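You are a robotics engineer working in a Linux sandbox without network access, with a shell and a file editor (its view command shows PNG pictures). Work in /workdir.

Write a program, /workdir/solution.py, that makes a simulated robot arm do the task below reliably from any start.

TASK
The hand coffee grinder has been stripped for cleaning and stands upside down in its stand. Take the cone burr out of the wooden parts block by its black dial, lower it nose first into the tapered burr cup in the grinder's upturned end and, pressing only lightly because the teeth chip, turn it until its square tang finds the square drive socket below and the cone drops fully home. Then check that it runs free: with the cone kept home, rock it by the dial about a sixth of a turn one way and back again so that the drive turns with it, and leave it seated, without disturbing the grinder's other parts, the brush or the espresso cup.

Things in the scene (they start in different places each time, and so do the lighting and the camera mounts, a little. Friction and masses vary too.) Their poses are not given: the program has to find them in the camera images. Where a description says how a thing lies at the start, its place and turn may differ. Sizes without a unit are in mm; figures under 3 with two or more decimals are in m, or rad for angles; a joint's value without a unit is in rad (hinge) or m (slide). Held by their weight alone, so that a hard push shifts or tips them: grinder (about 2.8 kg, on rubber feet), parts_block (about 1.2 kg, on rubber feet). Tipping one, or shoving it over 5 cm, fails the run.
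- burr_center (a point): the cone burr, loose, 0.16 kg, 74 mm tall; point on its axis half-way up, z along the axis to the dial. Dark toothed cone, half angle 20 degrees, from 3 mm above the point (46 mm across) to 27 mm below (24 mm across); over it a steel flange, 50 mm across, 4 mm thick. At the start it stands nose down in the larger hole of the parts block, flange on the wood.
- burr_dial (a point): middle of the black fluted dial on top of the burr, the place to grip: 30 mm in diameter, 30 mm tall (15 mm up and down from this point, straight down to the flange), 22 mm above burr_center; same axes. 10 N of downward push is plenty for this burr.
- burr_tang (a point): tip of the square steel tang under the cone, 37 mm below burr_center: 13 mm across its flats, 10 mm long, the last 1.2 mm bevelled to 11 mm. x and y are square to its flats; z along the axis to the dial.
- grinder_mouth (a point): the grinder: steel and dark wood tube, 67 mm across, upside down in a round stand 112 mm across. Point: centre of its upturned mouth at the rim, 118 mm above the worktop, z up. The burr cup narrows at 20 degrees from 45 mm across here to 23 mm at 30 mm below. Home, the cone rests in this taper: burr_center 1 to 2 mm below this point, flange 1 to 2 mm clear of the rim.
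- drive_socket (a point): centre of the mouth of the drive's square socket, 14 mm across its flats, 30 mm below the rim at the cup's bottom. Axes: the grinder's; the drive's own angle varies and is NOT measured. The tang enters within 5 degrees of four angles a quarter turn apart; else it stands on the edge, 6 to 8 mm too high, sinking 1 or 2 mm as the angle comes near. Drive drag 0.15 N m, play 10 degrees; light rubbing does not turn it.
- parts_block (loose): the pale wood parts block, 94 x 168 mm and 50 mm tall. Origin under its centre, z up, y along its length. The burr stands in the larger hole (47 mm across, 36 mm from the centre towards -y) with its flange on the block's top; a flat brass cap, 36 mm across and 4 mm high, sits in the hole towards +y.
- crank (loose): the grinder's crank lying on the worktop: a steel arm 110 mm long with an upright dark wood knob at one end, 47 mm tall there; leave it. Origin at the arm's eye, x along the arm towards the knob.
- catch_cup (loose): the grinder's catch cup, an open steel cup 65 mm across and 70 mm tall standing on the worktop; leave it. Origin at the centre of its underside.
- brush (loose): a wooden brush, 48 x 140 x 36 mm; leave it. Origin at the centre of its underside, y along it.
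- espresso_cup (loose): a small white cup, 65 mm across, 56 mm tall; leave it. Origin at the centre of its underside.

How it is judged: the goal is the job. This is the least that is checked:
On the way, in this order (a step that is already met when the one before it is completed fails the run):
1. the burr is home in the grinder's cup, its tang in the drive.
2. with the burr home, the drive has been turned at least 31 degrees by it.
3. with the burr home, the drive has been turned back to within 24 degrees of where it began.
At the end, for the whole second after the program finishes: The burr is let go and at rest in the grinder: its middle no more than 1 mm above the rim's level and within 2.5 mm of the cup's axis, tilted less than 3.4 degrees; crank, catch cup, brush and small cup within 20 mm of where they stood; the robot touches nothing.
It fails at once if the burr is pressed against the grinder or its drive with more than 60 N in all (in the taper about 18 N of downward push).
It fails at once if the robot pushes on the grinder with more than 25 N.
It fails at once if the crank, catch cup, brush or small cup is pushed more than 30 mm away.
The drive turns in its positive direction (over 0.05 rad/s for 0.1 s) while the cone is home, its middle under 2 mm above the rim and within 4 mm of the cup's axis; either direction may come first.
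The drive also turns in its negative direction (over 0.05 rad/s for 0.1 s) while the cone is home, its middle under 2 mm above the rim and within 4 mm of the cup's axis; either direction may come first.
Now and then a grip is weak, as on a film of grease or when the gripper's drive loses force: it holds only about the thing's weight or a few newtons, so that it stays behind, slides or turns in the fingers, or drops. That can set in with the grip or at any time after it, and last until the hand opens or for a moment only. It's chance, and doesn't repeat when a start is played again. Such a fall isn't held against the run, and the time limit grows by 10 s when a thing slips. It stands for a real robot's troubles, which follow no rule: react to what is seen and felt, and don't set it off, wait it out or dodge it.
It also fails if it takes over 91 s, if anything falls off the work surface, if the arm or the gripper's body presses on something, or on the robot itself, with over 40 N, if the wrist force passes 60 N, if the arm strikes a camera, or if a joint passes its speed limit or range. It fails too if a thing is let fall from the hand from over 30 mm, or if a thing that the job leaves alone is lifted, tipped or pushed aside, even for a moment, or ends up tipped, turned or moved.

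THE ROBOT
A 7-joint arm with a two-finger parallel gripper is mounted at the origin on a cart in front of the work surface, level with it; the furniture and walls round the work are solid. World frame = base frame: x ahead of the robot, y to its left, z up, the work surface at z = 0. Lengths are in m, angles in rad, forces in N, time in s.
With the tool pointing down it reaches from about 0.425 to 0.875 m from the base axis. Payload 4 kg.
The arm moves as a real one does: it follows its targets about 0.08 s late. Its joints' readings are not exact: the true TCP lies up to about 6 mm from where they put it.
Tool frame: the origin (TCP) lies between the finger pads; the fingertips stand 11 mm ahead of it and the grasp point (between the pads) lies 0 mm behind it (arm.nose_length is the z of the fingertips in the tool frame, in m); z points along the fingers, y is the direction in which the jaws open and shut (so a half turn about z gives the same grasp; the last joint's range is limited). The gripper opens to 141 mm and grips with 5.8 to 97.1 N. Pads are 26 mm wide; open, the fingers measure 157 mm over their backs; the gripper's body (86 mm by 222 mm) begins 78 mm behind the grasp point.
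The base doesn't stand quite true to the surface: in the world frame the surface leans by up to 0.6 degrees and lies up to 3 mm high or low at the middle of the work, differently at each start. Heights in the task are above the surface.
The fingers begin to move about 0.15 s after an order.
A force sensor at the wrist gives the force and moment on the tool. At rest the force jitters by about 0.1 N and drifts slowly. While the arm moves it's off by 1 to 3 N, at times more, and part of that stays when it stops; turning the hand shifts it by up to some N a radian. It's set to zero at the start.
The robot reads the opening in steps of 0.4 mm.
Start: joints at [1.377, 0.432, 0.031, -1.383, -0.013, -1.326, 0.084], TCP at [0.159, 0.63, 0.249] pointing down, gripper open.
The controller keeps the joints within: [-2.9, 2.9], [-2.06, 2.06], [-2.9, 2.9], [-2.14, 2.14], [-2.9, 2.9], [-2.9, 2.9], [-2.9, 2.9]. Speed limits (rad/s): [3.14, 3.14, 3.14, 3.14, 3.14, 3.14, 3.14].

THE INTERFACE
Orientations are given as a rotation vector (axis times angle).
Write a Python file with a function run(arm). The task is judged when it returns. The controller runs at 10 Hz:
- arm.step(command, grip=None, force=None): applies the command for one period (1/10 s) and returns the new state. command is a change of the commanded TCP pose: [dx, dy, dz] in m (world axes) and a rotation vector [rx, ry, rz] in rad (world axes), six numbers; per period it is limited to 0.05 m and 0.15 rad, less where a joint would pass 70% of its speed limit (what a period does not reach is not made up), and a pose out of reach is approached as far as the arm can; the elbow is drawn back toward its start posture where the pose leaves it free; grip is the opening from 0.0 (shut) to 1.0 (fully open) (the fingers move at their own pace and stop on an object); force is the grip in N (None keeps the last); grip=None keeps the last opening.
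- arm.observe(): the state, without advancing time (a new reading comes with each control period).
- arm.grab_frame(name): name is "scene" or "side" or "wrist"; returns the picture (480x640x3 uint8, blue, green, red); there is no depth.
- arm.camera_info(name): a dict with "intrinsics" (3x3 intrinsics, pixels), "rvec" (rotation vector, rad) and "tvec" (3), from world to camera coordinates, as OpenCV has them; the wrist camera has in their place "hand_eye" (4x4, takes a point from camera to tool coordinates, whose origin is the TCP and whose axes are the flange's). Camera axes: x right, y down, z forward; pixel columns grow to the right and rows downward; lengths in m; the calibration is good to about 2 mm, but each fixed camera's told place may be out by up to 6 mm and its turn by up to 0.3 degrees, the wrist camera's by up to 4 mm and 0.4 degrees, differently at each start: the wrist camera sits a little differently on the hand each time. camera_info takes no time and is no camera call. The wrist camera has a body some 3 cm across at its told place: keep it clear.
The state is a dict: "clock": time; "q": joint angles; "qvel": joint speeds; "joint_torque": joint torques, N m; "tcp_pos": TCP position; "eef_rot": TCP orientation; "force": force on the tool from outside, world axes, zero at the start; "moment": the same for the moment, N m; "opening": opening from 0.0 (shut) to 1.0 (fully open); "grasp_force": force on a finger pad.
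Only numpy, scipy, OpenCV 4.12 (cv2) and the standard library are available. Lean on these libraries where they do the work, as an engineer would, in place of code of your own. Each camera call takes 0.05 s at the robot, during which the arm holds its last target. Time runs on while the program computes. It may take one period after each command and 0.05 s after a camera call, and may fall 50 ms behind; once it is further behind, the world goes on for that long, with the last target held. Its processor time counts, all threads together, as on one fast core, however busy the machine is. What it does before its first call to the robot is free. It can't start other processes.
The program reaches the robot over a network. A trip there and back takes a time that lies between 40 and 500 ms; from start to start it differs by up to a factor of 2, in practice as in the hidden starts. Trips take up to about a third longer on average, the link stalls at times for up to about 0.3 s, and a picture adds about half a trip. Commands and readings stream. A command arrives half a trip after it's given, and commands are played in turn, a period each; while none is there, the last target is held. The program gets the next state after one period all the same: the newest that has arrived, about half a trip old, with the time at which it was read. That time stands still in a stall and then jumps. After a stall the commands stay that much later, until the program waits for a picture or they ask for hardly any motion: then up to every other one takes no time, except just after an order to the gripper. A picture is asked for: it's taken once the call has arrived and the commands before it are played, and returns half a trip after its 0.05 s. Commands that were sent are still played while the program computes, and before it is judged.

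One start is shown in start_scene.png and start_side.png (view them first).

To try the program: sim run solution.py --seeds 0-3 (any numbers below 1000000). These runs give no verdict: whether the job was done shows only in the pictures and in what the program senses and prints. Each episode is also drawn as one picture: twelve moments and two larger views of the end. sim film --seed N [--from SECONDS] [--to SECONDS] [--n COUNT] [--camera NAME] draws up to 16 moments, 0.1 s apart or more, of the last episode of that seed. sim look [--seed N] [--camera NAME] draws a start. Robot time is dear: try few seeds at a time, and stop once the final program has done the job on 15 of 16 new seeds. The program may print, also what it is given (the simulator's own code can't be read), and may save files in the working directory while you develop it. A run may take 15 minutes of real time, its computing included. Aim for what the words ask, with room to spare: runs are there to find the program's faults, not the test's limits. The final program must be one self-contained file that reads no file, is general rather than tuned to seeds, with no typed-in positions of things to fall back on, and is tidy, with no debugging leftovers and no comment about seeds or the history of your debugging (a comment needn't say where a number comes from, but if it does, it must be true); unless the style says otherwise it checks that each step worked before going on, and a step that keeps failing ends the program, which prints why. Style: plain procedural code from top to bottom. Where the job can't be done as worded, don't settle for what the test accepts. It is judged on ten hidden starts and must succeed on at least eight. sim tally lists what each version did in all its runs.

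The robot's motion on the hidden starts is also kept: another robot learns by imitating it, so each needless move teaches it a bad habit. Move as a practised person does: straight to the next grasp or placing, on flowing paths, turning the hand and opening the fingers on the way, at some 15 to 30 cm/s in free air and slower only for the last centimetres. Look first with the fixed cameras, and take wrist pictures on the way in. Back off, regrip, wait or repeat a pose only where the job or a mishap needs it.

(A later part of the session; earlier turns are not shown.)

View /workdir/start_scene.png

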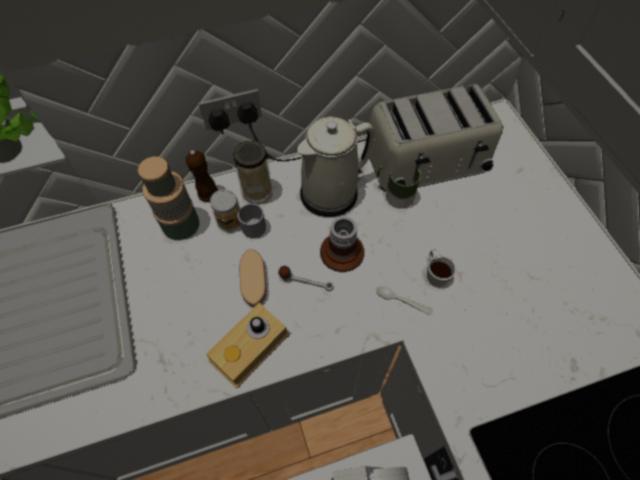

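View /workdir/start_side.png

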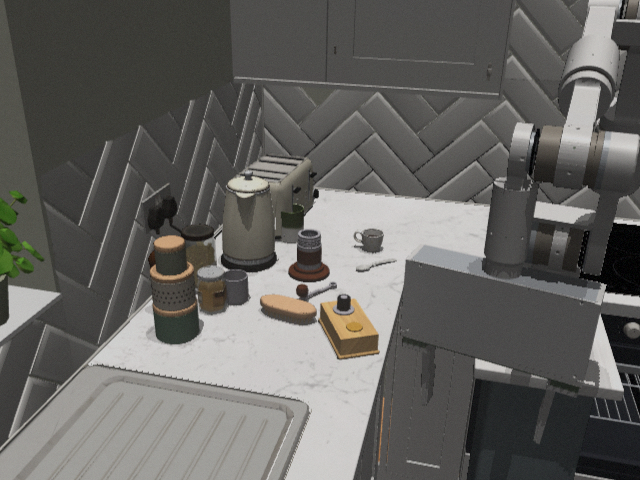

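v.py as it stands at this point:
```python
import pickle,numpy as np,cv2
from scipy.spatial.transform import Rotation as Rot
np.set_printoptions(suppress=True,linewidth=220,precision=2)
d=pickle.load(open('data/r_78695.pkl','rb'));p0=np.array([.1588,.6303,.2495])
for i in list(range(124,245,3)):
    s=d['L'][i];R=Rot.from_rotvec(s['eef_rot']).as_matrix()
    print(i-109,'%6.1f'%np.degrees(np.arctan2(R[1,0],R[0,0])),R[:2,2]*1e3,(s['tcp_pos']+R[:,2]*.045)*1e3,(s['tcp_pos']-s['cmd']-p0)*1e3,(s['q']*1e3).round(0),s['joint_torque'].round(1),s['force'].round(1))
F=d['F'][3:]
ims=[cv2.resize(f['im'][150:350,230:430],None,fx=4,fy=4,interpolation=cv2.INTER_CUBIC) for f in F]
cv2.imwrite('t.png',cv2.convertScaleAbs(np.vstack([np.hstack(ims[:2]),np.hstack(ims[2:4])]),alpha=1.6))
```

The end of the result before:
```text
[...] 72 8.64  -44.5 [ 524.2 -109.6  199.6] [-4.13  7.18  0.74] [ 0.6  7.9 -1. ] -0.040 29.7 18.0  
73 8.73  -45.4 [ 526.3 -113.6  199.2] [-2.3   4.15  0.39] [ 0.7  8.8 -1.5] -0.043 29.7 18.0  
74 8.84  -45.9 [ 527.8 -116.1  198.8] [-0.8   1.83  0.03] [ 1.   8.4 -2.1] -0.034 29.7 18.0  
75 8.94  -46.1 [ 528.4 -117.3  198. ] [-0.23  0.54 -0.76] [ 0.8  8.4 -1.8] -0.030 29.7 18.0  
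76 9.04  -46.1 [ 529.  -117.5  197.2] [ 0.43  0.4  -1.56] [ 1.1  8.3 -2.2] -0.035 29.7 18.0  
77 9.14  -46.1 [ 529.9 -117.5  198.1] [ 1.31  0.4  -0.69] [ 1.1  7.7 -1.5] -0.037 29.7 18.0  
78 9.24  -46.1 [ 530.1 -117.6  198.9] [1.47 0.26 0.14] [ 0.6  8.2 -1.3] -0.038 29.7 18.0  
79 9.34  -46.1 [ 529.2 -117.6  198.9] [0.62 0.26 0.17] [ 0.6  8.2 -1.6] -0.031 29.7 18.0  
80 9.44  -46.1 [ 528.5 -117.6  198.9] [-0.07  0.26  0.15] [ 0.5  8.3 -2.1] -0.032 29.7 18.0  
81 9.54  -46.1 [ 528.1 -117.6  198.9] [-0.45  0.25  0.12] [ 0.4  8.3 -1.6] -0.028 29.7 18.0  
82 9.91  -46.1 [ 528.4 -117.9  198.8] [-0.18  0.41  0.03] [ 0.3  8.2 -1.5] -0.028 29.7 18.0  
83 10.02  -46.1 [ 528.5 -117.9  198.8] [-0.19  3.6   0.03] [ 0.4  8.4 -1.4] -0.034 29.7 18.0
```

```bash
cd /workdir; cat > v.py <<'E'
import pickle,glob,numpy as np,re
from scipy.spatial.transform import Rotation as Rot
np.set_printoptions(suppress=True,linewidth=220,precision=2)
for fn in glob.glob('data/r_*.pkl'):
    d=pickle.load(open(fn,'rb'))
    if 'T' not in d: continue
    k=int(re.search(r'k(\d+)',[t for t in d['T'] if isinstance(t,str) and 'mouth' in t][0]).group(1));f=[f for f in d['F'] if f['k']==k][0]
    e=lambda s:(s['tcp_pos']-f['cmd']-[.1588,.6303,.2495])*1e3
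    X=[x for x in d['T'] if not isinstance(x,str) and x[0]=='R'];seat=[t for t in d['T'] if isinstance(t,str) and 'seat' in t][0]
    y=np.radians([x[3] for x in X]);P=np.array([complex(*x[8]) for x in X]);c=np.linalg.lstsq(np.c_[np.ones(len(y)),np.exp(1j*y)],P,rcond=None)[0]
    print(fn[7:-4],e(d['L'][k-2]),e(d['L'][k-1]),e(f['st']),'%.2f'%(f['st']['clock']-d['L'][k-1]['clock']),seat[-20:],'yaw %.0f'%X[0][3],'fit',np.round(c,2))
E
python v.py
```

```text
66106 [ 0.33 -0.01  0.07] [ 0.16 -0.    0.08] [ 0.01 -0.03  0.09] 0.21  [-0.03  0.67 36.83] yaw 17 fit [0.02-0.19j 0.35+0.13j]
71186 [-0.17 -0.33  0.05] [0.01 0.31 0.01] [0.37 1.78 0.01] 0.31  [-0.03  0.57 37.1 ] yaw -43 fit [-0.23+0.12j  0.15+0.13j]
94970 [0.03 0.39 0.06] [-0.06  0.07  0.06] [-0.09 -0.16  0.05] 0.25  [ 0.02  0.13 36.15] yaw -32 fit [-0.28+0.12j  0.23-0.01j]
106004 [ 0.52 -0.1   0.27] [ 0.35 -0.09  0.17] [ 0.07 -0.03  0.06] 0.24  [-0.1   0.19 35.64] yaw -1 fit [ 0.08-0.01j -0.15+0.04j]
57504 [0.19 0.53 0.02] [0.07 0.22 0.01] [-0.05 -0.11  0.02] 0.38  [-0.25  0.57 37.86] yaw 16 fit [-0.02-0.21j -0.01+0.34j]
87332 [ 0.4   0.28 -0.33] [ 0.16  0.14 -0.16] [-0.02 -0.02  0.06] 0.28  [-0.    0.28 36.13] yaw -46 fit [-0.54+0.23j  0.4 +0.04j]
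81555 [ 0.56  0.13 -0.13] [ 0.3   0.08 -0.02] [ 0.   -0.02  0.07] 0.31  [ 0.05  0.31 35.42] yaw -39 fit [-0.26+0.01j  0.13+0.09j]
70985 [-0.36  0.35  0.04] [-0.28  0.21  0.06] [-0.11 -0.02  0.03] 0.37  [-0.13  0.37 34.55] yaw -23 fit [-0.31+0.01j  0.15+0.03j]
80602 [-0.08 -0.49  0.04] [-0.05 -0.25  0.  ] [-0.02 -0.03 -0.01] 0.36  [ 0.02  0.54 37.33] yaw 6 fit [-0.24-0.18j  0.18+0.19j]
64260 [-0.07  0.26  0.15] [-0.45  0.25  0.12] [-0.23  0.03  0.08] 0.28  [-0.24  0.89 35.75] yaw 19 fit [-0.2 -0.18j  0.23+0.11j]
60995 [0.1  0.48 0.05] [-0.03  0.12  0.05] [-0.09 -0.13  0.03] 0.22  [ 0.12  0.43 36.98] yaw 2 fit [-0.4-0.06j  0.4+0.08j]
```

```bash
cd /workdir && cat -n src.py && cat logwrap.py
```

```bash
cd /workdir && sim tally; cat tr.py lg.py; ls data | tail -40
```

```text
     1	"""Seat the cone burr in the upturned coffee grinder and check that it runs free."""
     2	import cv2
     3	import numpy as np
     4	from scipy.optimize import least_squares
     5	from scipy.spatial.transform import Rotation
     6	
     7	DT = 0.1
     8	UP = np.array([0.0, 0.0, 1.0])
     9	START_TCP = np.array([0.1588, 0.6303, 0.2495])  # the controller's target when the program begins
    10	
    11	# The burr is located by the centre of its dial's top, the grinder by the centre of its mouth.
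    12	TOP_IN_BLOCK = 0.084    # dial top above the worktop
    13	BURR_HEIGHT = 0.074
    14	RIM_HEIGHT = 0.118
    15	TOP_ON_EDGE = 0.044     # dial top above the rim while the tang stands on the socket's edge
    16	TOP_AT_HOME = 0.0355    # dial top above the rim with the cone home
    17	GRIP_DEPTH = 0.014      # TCP below the dial top
    18	
    19	OPEN, GRIP_FORCE = 0.42, 18.0
    20	EMPTY = 0.15            # an opening below this means that the dial is not between the fingers
    21	SEARCH_YAWS = (-0.8, 1.0)   # the hand's sweep in search of the socket: over a quarter turn
    22	PRESS = 5.5             # downward push while searching, N
    23	DRIVE_TORQUE = 0.10     # a torque above this comes from the drive and not from rubbing, N m
    24	ROCK_ANGLE = np.pi / 3
    25	TRIES = 4
    26	
    27	
    28	class Failure(Exception):
    29	    """A step that cannot be completed; the message says why."""
    30	
    31	
    32	def require(condition, reason):
    33	    if not condition:
    34	        raise Failure(reason)
    35	
    36	
    37	# ---------------------------------------------------------------- seeing
    38	
    39	BLACK, STEEL, WHITE = (0.1, 0.1, 0.1), (0.7, 0.7, 0.7), (1.0, 1.0, 1.0)
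    40	WOOD, BROWN = (0.35, 0.65, 0.9), (0.1, 0.17, 0.4)
    41	# Bands of colour on an upright round thing: radius, height, half angle facing the camera, colour.
    42	BURR_BANDS = [(0.015, 0.062, 55, BLACK), (0.015, 0.069, 55, BLACK), (0.015, 0.076, 55, BLACK),
    43	              (0.003, 0.084, 160, STEEL), (0.021, 0.054, 90, STEEL),
    44	              (0.032, 0.050, 110, WOOD), (0.039, 0.050, 110, WOOD)]
    45	GRINDER_BANDS = [(0.049, 0.012, 100, BROWN), (0.033, 0.048, 60, BROWN), (0.033, 0.064, 60, BROWN),
    46	                 (0.033, 0.086, 60, STEEL), (0.033, 0.105, 60, STEEL), (0.028, 0.118, 160, STEEL),
    47	                 (0.066, 0.0, 90, WHITE)]
    48	
    49	# Weights on blue, green and red that make an edge stand out.
    50	GREY, RED, WARM = (1 / 3, 1 / 3, 1 / 3), (0, 0, 1), (-1, 0, 1)
    51	# Edges of the open hand in the tool frame (mm): from, to, number of points.
    52	# On every edge the picture is brighter to the left of the direction of travel.
    53	HAND_EDGES = [((11, -70.55, 11), (-11, -70.55, 11), 10), ((-12.2, -70.55, 7), (-12.2, -70.55, -15), 16),
    54	              ((12.86, -82.31, -50), (13.02, -78.43, 7), 24), ((12.95, 80.13, -18), (12.86, 82.31, -50), 24),
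    55	              ((13, -77.4, 11), (13, -74.3, 11), 3),
    56	              ((11, -73.63, -41.15), (3, -73.63, -41.15), 6), ((3, -70.55, -41.15), (11, -70.55, -41.15), 6),
    57	              ((11, 70.55, -41.15), (3, 70.55, -41.15), 6), ((3, 73.63, -41.15), (11, 73.63, -41.15), 6),
    58	              ((12.2, -71.55, -41.15), (12.2, -72.55, -41.15), 2), ((12.2, 72.55, -41.15), (12.2, 71.55, -41.15), 2),
    59	              ((28.18, -34, -98.9), (28.18, 18, -98.9), 18)]
    60	
    61	
    62	def make_view(image, intrinsics, camera_pose):
    63	    """A picture with its camera; camera_pose (4x4) takes camera coordinates to the frame of interest."""
    64	    return {"image": cv2.GaussianBlur(image.astype(np.float32), (0, 0), 0.7),
    65	            "matrix": intrinsics @ camera_pose[:3, :3].T, "eye": camera_pose[:3, 3]}
    66	
    67	
    68	def pose_matrix(rotvec, position):
    69	    pose = np.eye(4)
    70	    pose[:3, :3] = Rotation.from_rotvec(rotvec).as_matrix()
    71	    pose[:3, 3] = position
    72	    return pose
    73	
    74	
    75	def fixed_view(arm, name):
    76	    info = arm.camera_info(name)
    77	    return make_view(arm.grab_frame(name), info["intrinsics"], np.linalg.inv(pose_matrix(info["rvec"], info["tvec"])))
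    78	
    79	
    80	def project(view, points):
    81	    rays = (points - view["eye"]) @ view["matrix"].T
    82	    return rays[..., :2] / rays[..., 2:]
    83	
    84	
    85	def sample(view, pixels):
    86	    return cv2.remap(view["image"], pixels.astype(np.float32), None, cv2.INTER_LINEAR,
    87	                     borderMode=cv2.BORDER_REPLICATE)
    88	
    89	
    90	def grid(*axes):
    91	    return np.stack(np.meshgrid(*axes, indexing="ij"), -1).reshape(-1, len(axes))
    92	
    93	
    94	def band_match(view, bands, places):
    95	    """Correlation of the picture with the colour bands of a thing standing at each of the places."""
    96	    facing = np.arctan2(view["eye"][1] - places[:, 1], view["eye"][0] - places[:, 0])[:, None]
    97	    radius, height, span = np.repeat([band[:3] for band in bands], 7, axis=0).T
    98	    angle = facing + np.radians(span) * np.tile(np.linspace(-1, 1, 7), len(bands))
    99	    points = np.stack([places[:, :1] + radius * np.cos(angle), places[:, 1:] + radius * np.sin(angle),
   100	                       np.broadcast_to(height, angle.shape)], -1)
   101	    opponent = np.array([GREY, WARM, (0, -1, 1)], np.float32).T
   102	    seen = sample(view, project(view, points)) @ opponent
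   103	    wanted = np.repeat([band[3] for band in bands], 7, axis=0) @ opponent
   104	    seen, wanted = seen - seen.mean(1, keepdims=True), wanted - wanted.mean(0)
   105	    return (seen * wanted).sum((1, 2)) / np.sqrt(((seen ** 2).sum((1, 2)) + 2000) * (wanted ** 2).sum())
   106	
   107	
   108	def find_standing(views, bands):
   109	    """Rough place on the worktop where both fixed cameras see the bands, and the quality of the match."""
   110	    xs, ys = np.arange(0.33, 0.80, 0.005), np.arange(-0.48, 0.48, 0.005)
   111	    places = grid(xs, ys)
   112	    maps = []
   113	    for view in views:
   114	        shade = sample(view, project(view, np.c_[places, np.full(len(places), bands[1][1])])[:, None])[:, 0] @ GREY
   115	        dark = shade < 0.8 * np.percentile(shade, 70)
   116	        dark &= project(view, np.c_[places, np.zeros(len(places))])[:, 1] < view["image"].shape[0]
   117	        score = np.zeros(len(places), np.float32)
   118	        score[dark] = band_match(view, bands, places[dark])
   119	        maps.append(score.reshape(len(xs), len(ys)))
   120	    # The two cameras may disagree by a cell or two.
   121	    both = sum(cv2.dilate(score, np.ones((3, 3))) + 0.1 * score for score in maps) / 2.2
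   122	    return places[both.argmax()], both.max()
   123	
   124	
   125	def arc(radius, height, start, stop, count, colour):
   126	    """A level arc; taken anticlockwise it is brighter inside, taken clockwise brighter outside."""
   127	    angle = np.linspace(start, stop, count)
   128	    return np.c_[radius * np.cos(angle), radius * np.sin(angle), np.full(count, height)], colour
   129	
   130	
   131	def fit_edges(view, curves, origin, trials, spread):
   132	    """Fit 3D curves, given relative to origin, to the edges in a picture.
   133	
   134	    The unknown is a shift (three numbers) or a shift and a small turn about origin (six), of the expected
   135	    size spread. The best of the trials is refined. Returns it and the share of the edges that was found.
   136	    """
   137	    points = np.vstack([curve for curve, _ in curves])
   138	    colours = np.vstack([np.tile(colour, (len(curve), 1)) for curve, colour in curves]).astype(np.float32)
   139	    along = np.vstack([np.gradient(project(view, origin + curve), axis=0) for curve, _ in curves])
   140	    normal = np.c_[along[:, 1], -along[:, 0]] / np.hypot(*along.T)[:, None]
   141	
   142	    def contrast(pixels, gap):
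   143	        return ((sample(view, pixels + gap * normal) - sample(view, pixels - gap * normal)) * colours).sum(-1)
   144	
   145	    def pixels_at(x):
   146	        turn = np.cross(x[..., 3:], points) if len(spread) == 6 else 0
   147	        return project(view, origin + points + x[..., :3] + turn)
   148	
   149	    x = trials[np.clip(contrast(pixels_at(trials[:, None]), 1.5), -15, 20).mean(1).argmax()]
   150	    for reach in (3.5, 2.0):
   151	        pixels = pixels_at(x)
   152	        offsets = np.arange(-reach, reach + 0.01, 0.25)[:, None]
   153	        profile = contrast(pixels + offsets[..., None] * normal, 0.75)
   154	        peak = profile.max(0)
   155	        weight = np.clip(profile - peak / 2, 0, None) * (abs(offsets - offsets[profile.argmax(0), 0]) < 1.6)
   156	        edge = pixels + normal * ((weight * offsets).sum(0) / (weight.sum(0) + 1e-9))[:, None]
   157	        strong = peak > 4
   158	
   159	        def misfit(x):
   160	            return ((pixels_at(x) - edge) * normal).sum(1)
   161	
   162	        x = least_squares(lambda x: np.r_[misfit(x)[strong] / 0.35, x / spread], x,
   163	                          x_scale=spread, loss="soft_l1", ftol=1e-4).x
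   164	    return x, np.mean(strong & (abs(misfit(x)) < 0.7))
   165	
   166	
   167	def calibrate_wrist(arm):
   168	    """The wrist camera's true pose on the hand, from the open hand's own edges in its picture."""
   169	    info = arm.camera_info("wrist")
   170	    view = make_view(arm.grab_frame("wrist"), info["intrinsics"], info["hand_eye"])
   171	    curves = [(np.linspace(a, b, count) / 1000 - view["eye"], RED) for a, b, count in HAND_EDGES]
   172	    across = np.arange(-0.005, 0.0051, 0.0007)
   173	    spread = np.repeat([0.002, 0.003], 3)
   174	    x, _ = fit_edges(view, curves[:-1], view["eye"], grid(across, across, across[1::3], [0], [0], [0]), spread)
   175	    # The fingers leave open a swing of the camera about them; the body's near edge settles it.
   176	    swings = np.outer(np.arange(-0.015, 0.015, 0.0005), [-0.17, 0, -0.07, 0, 1, 0])
   177	    x, found = fit_edges(view, curves, view["eye"], x + swings, spread)
   178	    error = pose_matrix(x[3:], view["eye"] + x[:3]) @ pose_matrix(np.zeros(3), -view["eye"])
   179	    return np.linalg.inv(error) @ info["hand_eye"], found
   180	
   181	
   182	def facing_angle(view, place):
   183	    return np.arctan2(*(view["eye"] - place)[1::-1])
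   184	
   185	
   186	def see_burr_in_block(view, guess):
   187	    """Dial top of the burr standing in the block."""
   188	    front = facing_angle(view, guess)
   189	    curves = [arc(0.00838, 0, 0, 6.15, 40, GREY), arc(0.0247, -0.034, front + 1.0, front - 1.0, 24, WARM),
   190	              arc(0.0247, -0.030, front + 2.0, front + 1.4, 12, WARM), arc(0.0247, -0.030, front - 1.4, front - 2.0, 12, WARM)]
   191	    across = np.arange(-0.024, 0.0241, 0.0012)
   192	    shift, found = fit_edges(view, curves, guess, grid(across, across, [0]), np.array([0.02, 0.02, 0.005]))
   193	    return guess + shift, found
   194	
   195	
   196	def see_dial(view, guess, reach=0.004):
   197	    """Dial top of an upright burr, from its steel cap and its foot: exact in direction, rough in distance."""
   198	    front = facing_angle(view, guess)
   199	    curves = [arc(0.00835, 0, 0, 6.15, 40, GREY), arc(0.0144, -0.030, front + 0.9, front - 0.9, 14, GREY)]
   200	    across = np.arange(-reach, reach + 0.0001, 0.001)
   201	    trials = grid(across, across, np.arange(-0.027, 0.0121, 0.003))
   202	    shift, found = fit_edges(view, curves, guess, trials, np.full(3, reach))
   203	    return guess + shift, found
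   204	
   205	
   206	def on_axis(view, seen, place):
   207	    """Where the line of sight to a seen point passes the upright axis through place."""
   208	    ray = seen - view["eye"]
   209	    return view["eye"] + ray * ((place - view["eye"])[:2] @ ray[:2]) / (ray[:2] @ ray[:2])
   210	
   211	
   212	def at_height(view, seen, height):
   213	    """Where the line of sight to a seen point passes the given height."""
   214	    ray = seen - view["eye"]
   215	    return view["eye"] + ray * (height - view["eye"][2]) / ray[2]
   216	
   217	
   218	def see_mouth(view, guess):
   219	    """Centre of the grinder's mouth, from the dark cup's upper edge and the drive at its bottom."""
   220	    curves = [arc(0.02325, 0, 6.2, 0, 72, GREY), arc(0.0115, -0.030, 0, 6.1, 24, GREY)]
   221	    across = np.arange(-0.024, 0.0241, 0.0012)
   222	    shift, found = fit_edges(view, curves, guess, grid(across, across, [0]), np.array([0.02, 0.02, 0.005]))
   223	    return guess + shift, found
   224	
   225	
   226	# ---------------------------------------------------------------- moving
   227	
   228	def yaw_of(state):
   229	    x_axis = Rotation.from_rotvec(state["eef_rot"]).apply([1, 0, 0])
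   230	    return np.arctan2(x_axis[1], x_axis[0])
   231	
   232	
   233	def turned(vector, angle):
   234	    return Rotation.from_rotvec(angle * UP).apply(vector)
   235	
   236	
   237	def send(bot, position, yaw, grip=None, force=None):
   238	    """One period towards an absolute target; the hand always points straight down."""
   239	    command = np.r_[position - bot["position"], 0, 0, yaw - bot["yaw"]]
   240	    bot.update(position=np.array(position), yaw=yaw, state=bot["arm"].step(command, grip=grip, force=force))
   241	    bot["recent"] = bot["recent"][-2:] + [bot["state"]]
   242	    return bot["state"]
   243	
   244	
   245	def hold(bot, grip=None, force=None):
   246	    return send(bot, bot["position"], bot["yaw"], grip, force)
   247	
   248	
   249	def eased(duration, rise, fall):
   250	    """Progress from 0 to 1, period by period, with smooth ramps of the speed at both ends."""
   251	    time = (np.arange(round(duration / DT)) + 0.5) * DT
   252	    speed = np.sin(np.pi / 2 * np.minimum(1, np.minimum(time / rise, time[::-1] / fall))) ** 2
   253	    return np.cumsum(speed) / speed.sum()
   254	
   255	
   256	def glide(bot, points, yaw, speed, ramps, grip=None, stop=None):
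   257	    """Follow the Bezier curve of the control points, turning on the way. False if stop(state) cut it short."""
   258	    curve = np.array([bot["position"], *points])[:, None]
   259	    t = np.linspace(0, 1, 100)[:, None]
   260	    while len(curve) > 1:
   261	        curve = (1 - t) * curve[:-1] + t * curve[1:]
   262	    length = np.r_[0, np.cumsum(np.linalg.norm(np.diff(curve[0], axis=0), axis=1))]
   263	    first_yaw = bot["yaw"]
   264	    for share in eased(max(length[-1] / speed, abs(yaw - first_yaw) / 0.9) + np.mean(ramps), *ramps):
   265	        position = [np.interp(share * length[-1], length, column) for column in curve[0].T]
   266	        state = send(bot, position, first_yaw + share * (yaw - first_yaw), grip)
   267	        if stop and stop(state):
   268	            return False
   269	    return True
   270	
   271	
   272	def settle(bot, tolerance):
   273	    """Hold until the arm has stopped swinging about its target; pictures lag, so they need a still arm."""
< truncated lines 274-351 >
..._axis(view, top, expected)
   352	    slide = top[2] - expected[2]
   353	    if abs(slide) < 0.002:  # a small discrepancy is more likely sideways than up or down
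   354	        top = at_height(view, top, expected[2] + 0.3 * slide)
   355	    dbg('hold',slide*1e3,found,bot["held"]*1e3,turned(top - bot["state"]["tcp_pos"], -yaw_of(bot["state"]))*1e3)
   356	    bot["held"] = turned(top - bot["state"]["tcp_pos"], -yaw_of(bot["state"]))
   357	    return slide
   358	
   359	
   360	def regrip(bot, mouth, yaw):
   361	    """Let the burr stand in the cup and take a fresh hold of its dial."""
   362	    for _ in range(TRIES):
   363	        open_hand(bot)
   364	        view = wrist_view(bot)
   365	        top, found = see_dial(view, mouth + TOP_ON_EDGE * UP, 0.014)
   366	        require(found > 0.5, "the burr slipped from the fingers and is not standing in the cup")
   367	        lean = top - mouth
   368	        dbg('regrip',lean*1e3,found)
   369	        if np.hypot(*lean[:2]) < 0.003:
   370	            top = on_axis(view, top, mouth)
   371	        else:  # it leans on the socket's edge: close the jaws along the lean, which stands it up
   372	            lean = at_height(view, top, mouth[2] + TOP_ON_EDGE) - mouth
   373	            yaw = np.arctan2(lean[1], lean[0]) % np.pi - np.pi / 2
   374	            top = mouth + TOP_ON_EDGE * UP
   375	        if grip_dial(bot, top, yaw):
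   376	            return
   377	    raise Failure("the dial cannot be gripped again in the cup")
   378	
   379	
   380	def fetch_burr(bot, top, mouth):
   381	    """Take the burr from the block and carry it to where the wrist camera sees it beside the grinder's mouth."""
   382	    yaw = np.arctan2(top[1], top[0])
   383	    top_to_mouth = mouth - top  # the fixed cameras' error is much the same for both
   384	    for _ in range(TRIES):
   385	        above = top + 0.04 * UP
   386	        glide(bot, [np.r_[top[:2], max(above[2], bot["position"][2] - 0.03)], above], yaw, 0.3, (0.7, 1.4), grip=OPEN)
   387	        settle(bot, 0.0015)
   388	        note_unloaded(bot)
   389	        top, found = see_burr_in_block(wrist_view(bot), top)
   390	        dbg('burr',top*1e3,found)
   391	        require(found > 0.6, "the burr is not standing in the parts block")
   392	        if grip_dial(bot, top, yaw):
   393	            start, mouth = bot["position"], top + top_to_mouth
   394	            beside = mouth + [0, 0.05, 0.025 + BURR_HEIGHT - GRIP_DEPTH]
   395	            path = [start + 0.10 * UP, np.r_[start[:2], beside[2] + 0.01], beside]
   396	            if glide(bot, path, SEARCH_YAWS[0], 0.28, (0.8, 1.2), stop=lost):
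   397	                settle(bot, 0.0006)
   398	            if not lost(bot["state"]):
   399	                return mouth
   400	            require(np.hypot(*(bot["state"]["tcp_pos"] - top)[:2]) < 0.06, "the burr fell from the fingers on the way")
   401	        print("The burr stayed behind; gripping it again.")
   402	    raise Failure("the burr keeps slipping from the fingers at the parts block")
   403	
   404	
   405	def lower_into_cup(bot, mouth):
   406	    """Measure the mouth and the held burr, and bring the tang to just over the socket. Returns the mouth."""
   407	    note_unloaded(bot)
   408	    view = wrist_view(bot)
   409	    require(not lost(bot["state"]), "the burr fell from the fingers beside the grinder")
   410	    mouth, found = see_mouth(view, mouth)
   411	    dbg('mouth',mouth*1e3,found,(mouth-bot['position'])*1e3+[0,50,85])
   412	    require(found > 0.5, "the wrist camera does not find the grinder's mouth")
   413	    check_hold(bot, view)
   414	    goal = mouth + (TOP_ON_EDGE + 0.0035) * UP - turned(bot["held"], bot["yaw"])
   415	    path = [np.r_[goal[:2], bot["position"][2]], goal + 0.035 * UP, goal]
   416	    if not glide(bot, path, bot["yaw"], 0.1, (0.4, 1.2), stop=lambda state: lost(state) or load(bot)[0][2] > 5):
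   417	        bot["position"][2] = bot["state"]["tcp_pos"][2]
   418	    return mouth
   419	
   420	
   421	def press_and_turn(bot, mouth, wobble):
   422	    """Press lightly and turn until the cone seems home. False if a whole sweep finds nothing.
   423	
   424	    The target is kept a short lead below the measured height, which bounds the push whatever the link's delay.
   425	    The hand turns only while the burr is borne up, so it stops by itself when the tang finds the socket.
   426	    """
   427	    axis, lead, rate, reversals = mouth[:2].copy(), 0.001, 0.0, 0
   428	    direction = 1 if bot["yaw"] < np.mean(SEARCH_YAWS) else -1
   429	    first_touch, borne, kick = None, [], 0.0012 * (direction > 0)
   430	    for step in range(200):
   431	        if lost(bot["state"]):
   432	            return False
   433	        force, torque = load(bot)
   434	        height = dial_top(bot)[2] - mouth[2]
   435	        borne = borne + [height] if force[2] > 2.2 else []
   436	        if first_touch is None and len(borne) > 2:
   437	            first_touch = height
   438	        down = height < TOP_AT_HOME + 0.0035 or (first_touch is not None and height < first_touch - 0.0055)
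   439	        if down and len(borne) > 4 and borne[-5] - height < 0.0002:
   440	            return True
   441	        if torque * direction < -DRIVE_TORQUE and not down:  # the tang has caught: the socket lies just behind
   442	            direction, reversals = -direction, reversals + 1
   443	        if reversals > 3 or direction * (bot["yaw"] - np.mean(SEARCH_YAWS)) > np.ptp(SEARCH_YAWS) / 2 + 0.3 * reversals:
   444	            return False
   445	        if down or force[2] < 1.5:
   446	            wanted = np.clip(0.8 * torque, -0.1, 0.1) * (abs(torque) > 0.05)
   447	        else:
   448	            wanted = direction * (0.12 if reversals else 0.26) * min(1.0, (force[2] - 1.5) / 2.5)
   449	        rate += np.clip(wanted - rate, -0.15 if rate > 0 else -0.05, 0.15 if rate < 0 else 0.05)
   450	        shortfall = (PRESS if height > TOP_AT_HOME + 0.002 else 0.8 * PRESS) - force[2]
   451	        lead += 0.2 * ((1.8e-4 if shortfall > 0 else 3.5e-4) * shortfall - lead)
   452	        if rate > 0.18:
   453	            lead, kick = lead - kick, 0.0
   454	        axis = np.clip(axis + give_way(force), mouth[:2] - 0.004, mouth[:2] + 0.004)
   455	        circle = 0 if down else wobble * min(1.0, step / 10) * np.array([np.cos(0.45 * step), np.sin(0.45 * step)])
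   456	        yaw = bot["yaw"] + rate * DT
   457	        trace('P',bot,force,torque,height,axis-mouth[:2],mouth)
   458	        send(bot, np.r_[axis + circle - turned(bot["held"], yaw)[:2], bot["state"]["tcp_pos"][2] - lead], yaw)
   459	    return False
   460	
   461	
   462	def seat_burr(bot, mouth):
   463	    """Get the cone home; a picture tells a burr that has dropped home from fingers that slid down its dial."""
   464	    wobble = 0.0
   465	    for _ in range(TRIES + 1):
   466	        done = press_and_turn(bot, mouth, wobble)
   467	        if lost(bot["state"]):
   468	            print("The burr slipped out of the fingers; gripping it again in the cup.")
   469	            regrip(bot, mouth, bot["yaw"])
   470	            continue
   471	        bot["seat"] = bot["state"]["tcp_pos"][2]
   472	        send(bot, bot["state"]["tcp_pos"] + 0.0008 * UP, bot["yaw"])
   473	        slid = abs(check_hold(bot, wrist_view(bot))) > 0.002
   474	        home = dial_top(bot)[2] - mouth[2] < TOP_AT_HOME + 0.004
   475	        dbg('seat',done,home,(dial_top(bot)-mouth)*1e3)
   476	        if home and not slid and bot["held"][2] > GRIP_DEPTH - 0.006:
   477	            return
   478	        if home or (not done and not slid and bot["held"][2] > GRIP_DEPTH + 0.003):
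   479	            print("The dial slid in the fingers; gripping it again.")
   480	            regrip(bot, mouth, bot["yaw"])
   481	        elif not done and not slid:
   482	            wobble += 0.0012
   483	    raise Failure("the tang does not find the drive's socket")
   484	
   485	
   486	def turn_drive(bot, mouth, goal):
   487	    """Turn the drive to the goal angle with the cone kept home. False if the dial slips or the cone lifts.
   488	
   489	    Only turning against the drive's drag is counted, so the play and any slip are left out. The arm's joints
   490	    stick when a turn begins, which sinks the hand if it is anticlockwise and lifts it if clockwise; so the
   491	    height target starts off leaning the other way, and the hand turns slowly until the push is light and even.
   492	    """
   493	    direction = np.sign(goal - bot["drive"])
   494	    first_yaw = last_yaw = yaw_of(bot["state"])
   495	    axis, rate, idle = mouth[:2], 0.0, 0.0
   496	    relief = bot["position"][2] - bot["seat"] + (0.0008 if direction > 0 else -0.0004)
   497	    for _ in range(150):
   498	        force, torque = load(bot)
   499	        yaw = yaw_of(bot["state"])
   500	        if torque * np.sign(yaw - last_yaw) < -DRIVE_TORQUE:
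   501	            bot["drive"], idle = bot["drive"] + yaw - last_yaw, 0.0
   502	        else:
   503	            idle += direction * (yaw - last_yaw)
   504	        last_yaw = yaw
   505	        lift = bot["state"]["tcp_pos"][2] - bot["seat"]
   506	        if idle > 0.42 or lost(bot["state"]) or lift > (0.004 if idle else 0.002):
   507	            return False
   508	        under_way = bot["yaw"] - yaw
   509	        remaining = direction * (goal - bot["drive"] - under_way)
   510	        if remaining < 0.03 and abs(under_way) < 0.05:
   511	            return True
   512	        speed = 0.18 if abs(bot["yaw"] - first_yaw) < 0.15 else 0.5
   513	        if force[2] > 5.5 or (lift > 0.0008 and idle):
   514	            speed = 0.08
   515	        speed = min(speed, np.sqrt(0.7 * max(0.0, remaining - 0.02)))
   516	        rate += np.clip(direction * speed - rate, -0.08, 0.08)
   517	        relief += 0.25 * ((2.5e-4 if force[2] > 2 else 1e-4) * (force[2] - 2) - relief)
   518	        axis = axis + 0.5 * give_way(force)
   519	        target = bot["yaw"] + rate * DT
   520	        trace('R',bot,force,torque,dial_top(bot)[2]-mouth[2],np.array([relief,bot["drive"]*.0573]),mouth)
   521	        send(bot, np.r_[axis - turned(bot["held"], target)[:2], bot["seat"] + relief], target)
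   522	    return False
   523	
   524	
   525	def rock_burr(bot, mouth):
   526	    """Turn the drive a sixth of a turn, towards the side where the wrist has more room, and back."""
   527	    bot["drive"], mishaps = 0.0, 0
   528	    for goal in (ROCK_ANGLE if bot["yaw"] < 0 else -ROCK_ANGLE, 0.0):
   529	        while not turn_drive(bot, mouth, goal):
   530	            mishaps += 1
   531	            require(mishaps < TRIES, "the drive does not turn with the dial")
   532	            print("The drive did not follow the dial; gripping it again.")
   533	            to_go = goal - bot["drive"]
   534	            regrip(bot, mouth, np.clip(bot["yaw"], -1.1 - min(to_go, 0), 1.1 - max(to_go, 0)))
   535	            seat_burr(bot, mouth)
   536	
   537	
   538	def leave_seated(bot, mouth):
   539	    """Let go, draw the hand clear and see that the cone is still home."""
   540	    home = bot["seat"] + bot["held"][2]
   541	    open_hand(bot)
   542	    glide(bot, [bot["position"] + 0.05 * UP], bot["yaw"], 0.15, (0.4, 0.6))
   543	    settle(bot, 0.001)
   544	    view = wrist_view(bot)
   545	    top, found = see_dial(view, np.r_[mouth[:2], home])
   546	    dbg('end',(on_axis(view, top, mouth)[2]-home)*1e3,found)
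   547	    require(found > 0.5 and on_axis(view, top, mouth)[2] < home + 0.004, "the burr did not stay seated")
   548	
   549	
   550	def run(arm):
   551	    state = arm.observe()
   552	    bot = {"arm": arm, "state": state, "position": START_TCP, "yaw": yaw_of(state), "recent": [state], "unloaded": []}
   553	    try:
   554	        note_unloaded(bot)
   555	        views = [fixed_view(arm, name) for name in ("scene", "side")]
   556	        bot["hand_eye"], found = calibrate_wrist(arm)
   557	        require(found > 0.5, "the wrist camera does not see the fingers")
   558	        burr, match = find_standing(views, BURR_BANDS)
   559	        require(match > 0.55, "the fixed cameras do not find the burr")
   560	        dbg('coarse',found,burr,match)
   561	        grinder, match = find_standing(views, GRINDER_BANDS)
   562	        dbg(grinder,match)
   563	        require(match > 0.45, "the fixed cameras do not find the grinder")
   564	
   565	        mouth = fetch_burr(bot, np.r_[burr, TOP_IN_BLOCK], np.r_[grinder, RIM_HEIGHT])
   566	        mouth = lower_into_cup(bot, mouth)
   567	        seat_burr(bot, mouth)
   568	        mouth[:2] = dial_top(bot)[:2]
   569	        rock_burr(bot, mouth)
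   570	        leave_seated(bot, mouth)
   571	        print("The burr is home and the drive ran free both ways.")
   572	    except Failure as failure:
   573	        print(f"Stopped: {failure}.")

import pickle as _pk, time as _tm
_run = run
class _Log:
    def __init__(s, arm): s.a=arm; s.L=[]; s.F=[]; s.nose_length=arm.nose_length; s.sum=np.zeros(3); s.yaw=0
    def step(s,c,grip=None,force=None):
        st=s.a.step(c,grip=grip,force=force); s.sum=s.sum+np.array(c[:3]); s.yaw+=c[5]
        s.L.append(dict(st,cmd=s.sum.copy(),cyaw=s.yaw,grip=grip,gf=force)); return st
    def observe(s): return s.a.observe()
    def camera_info(s,n): return s.a.camera_info(n)
    def grab_frame(s,n):
        im=s.a.grab_frame(n); s.F.append(dict(name=n,im=im,info=s.a.camera_info(n),st=s.a.observe(),k=len(s.L),cmd=s.sum.copy())); return im
def run(arm):
    a=_Log(arm); _A.clear(); _T.clear(); _A.append(a); s0=arm.observe()
    try: _run(a)
    finally:
        tag='%d'%(abs(arm.camera_info('scene')['tvec'][0])*1e6)
        for t in 'PR':
            X=[x for x in _T if x[0]==t and not isinstance(x,str)]
            if X: print(t,'dur %.1f yaw %.0f..%.0f maxFz %.1f maxlat %.1f maxM %.2f h %.1f..%.1f touch'%(X[-1][2]-X[0][2],X[0][3],X[-1][3],max(x[5][2] for x in X),max(np.hypot(*x[5][:2]) for x in X),max(abs(x[6]) for x in X),min(x[4] for x in X),max(x[4] for x in X)),[round(float(x[4]),1) for x in X if x[5][2]>4][:1])
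        X=[x for x in _T if x[0]=='R' and not isinstance(x,str)]
        if X: print('rock load est %.0f'%max(max(x[5][2],0)/.342+min(abs(x[6]),.16)/.007 for x in X),'drive %.0f..%.0f end %.0f'%(min(x[7][1] for x in X),max(x[7][1] for x in X),X[-1][7][1]))
        print('log',tag,'q4 %.2f'%min(s['q'][3] for s in a.L))
        _pk.dump(dict(L=a.L,F=a.F,s0=s0,T=_T),open('data/r_%s.pkl'%tag,'wb'))

np.set_printoptions(suppress=True,linewidth=200,precision=2)
_T=[];_A=[]
def dbg(*a):
    m=' '.join('%.2f'%x if isinstance(x,(float,np.floating)) else str(x) for x in a);m='[%.1f k%d] '%(_A[0].observe()['clock'],len(_A[0].L))+m;print(m);_T.append(m)
def trace(t,bot,F,M,h,ex,mouth):
    _T.append((t,len(_A[0].L),bot['state']['clock'],np.degrees(yaw_of(bot['state'])),h*1e3,F,M,ex*1e3,(dial_top(bot)-mouth)[:2]*1e3,bot['state']['grasp_force']))
```

```text
version 1, probe.py: 2 runs, on seeds 0-1; peak wrist force 0 N, highest fall 0 mm, largest shift of a thing to be left alone 0 mm
version 2, probe.py: 12 runs, on seeds 2-13; peak wrist force 1 N, highest fall 0 mm, largest shift of a thing to be left alone 0 mm
version 3, dev.py: 1 runs, on seeds 0; peak wrist force 13 N, highest fall 0 mm, largest shift of a thing to be left alone 0 mm
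version 4, dev.py: 2 runs, on seeds 1-2; peak wrist force 2 N, highest fall 0 mm, largest shift of a thing to be left alone 0 mm
version 5, dev.py: 1 runs, on seeds 0; peak wrist force 23 N, highest fall 12 mm, largest shift of a thing to be left alone 0 mm
version 6, dev.py: 1 runs, on seeds 0; peak wrist force 14 N, highest fall 0 mm, largest shift of a thing to be left alone 0 mm
version 7, dev.py: 2 runs, on seeds 1-2; peak wrist force 10 N, highest fall 0 mm, largest shift of a thing to be left alone 0 mm
version 8, dev.py: 3 runs, on seeds 11-13; peak wrist force 16 N, highest fall 0 mm, largest shift of a thing to be left alone 0 mm
version 9, dev.py: 2 runs, on seeds 12-13; peak wrist force 14 N, highest fall 0 mm, largest shift of a thing to be left alone 0 mm
version 10, dev.py: 6 runs, on seeds 3-8; peak wrist force 8 N, highest fall 0 mm, largest shift of a thing to be left alone 0 mm
The program as it stands hasn't run.
import pickle,sys,numpy as np
np.set_printoptions(suppress=True,linewidth=200,precision=2)
st=int(sys.argv[2]) if len(sys.argv)>2 else 2
for x in pickle.load(open('data/r_%s.pkl'%sys.argv[1],'rb'))['T']:
    if isinstance(x,str): print(x)
    elif x[1]%st==0 and (len(sys.argv)<4 or x[0] in sys.argv[3]): print(x[0],x[1],'%.1f yaw %.1f h %.2f'%x[2:5],x[5].round(1),'%.2f'%x[6],x[7],x[8],'%.0f'%x[9])
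import pickle,numpy as np,sys
from scipy.spatial.transform import Rotation as Rot
np.set_printoptions(suppress=True,linewidth=220,precision=2)
d=pickle.load(open('data/r_%s.pkl'%sys.argv[1],'rb'));p0=np.array([.1588,.6303,.2495])
for i in range(int(sys.argv[2]),min(len(d['L']),int(sys.argv[3])),int(sys.argv[4]) if len(sys.argv)>4 else 1):
    s=d['L'][i];R=Rot.from_rotvec(s['eef_rot']).as_matrix()
    print(i,'%.2f %6.1f'%(s['clock'],np.degrees(np.arctan2(R[1,0],R[0,0]))),(s['tcp_pos']*1e3).round(1),(s['tcp_pos']-s['cmd']-p0)*1e3,s['force'].round(1),'%.3f'%s['moment'][2],'%.1f %.1f'%(s['opening']*141,s['grasp_force']),s['grip'] if s['grip'] is not None else '',s['gf'] or '')
fk.pk
hand.pk
p_1799218058876.pkl
p_1799218060874.pkl
p_1799218108265.pkl
p_1799218108905.pkl
p_1799218111680.pkl
p_1799218112237.pkl
p_1799218120300.pkl
p_1799218121828.pkl
p_1799218125180.pkl
p_1799218125573.pkl
p_1799218131721.pkl
p_1799218133719.pkl
p_1799218136562.pkl
p_1799218137319.pkl
r_106004.pkl
r_57504.pkl
r_60995.pkl
r_64260.pkl
r_66106.pkl
r_70985.pkl
r_71186.pkl
r_78695.pkl
r_80602.pkl
r_81555.pkl
r_87332.pkl
r_94970.pkl
```

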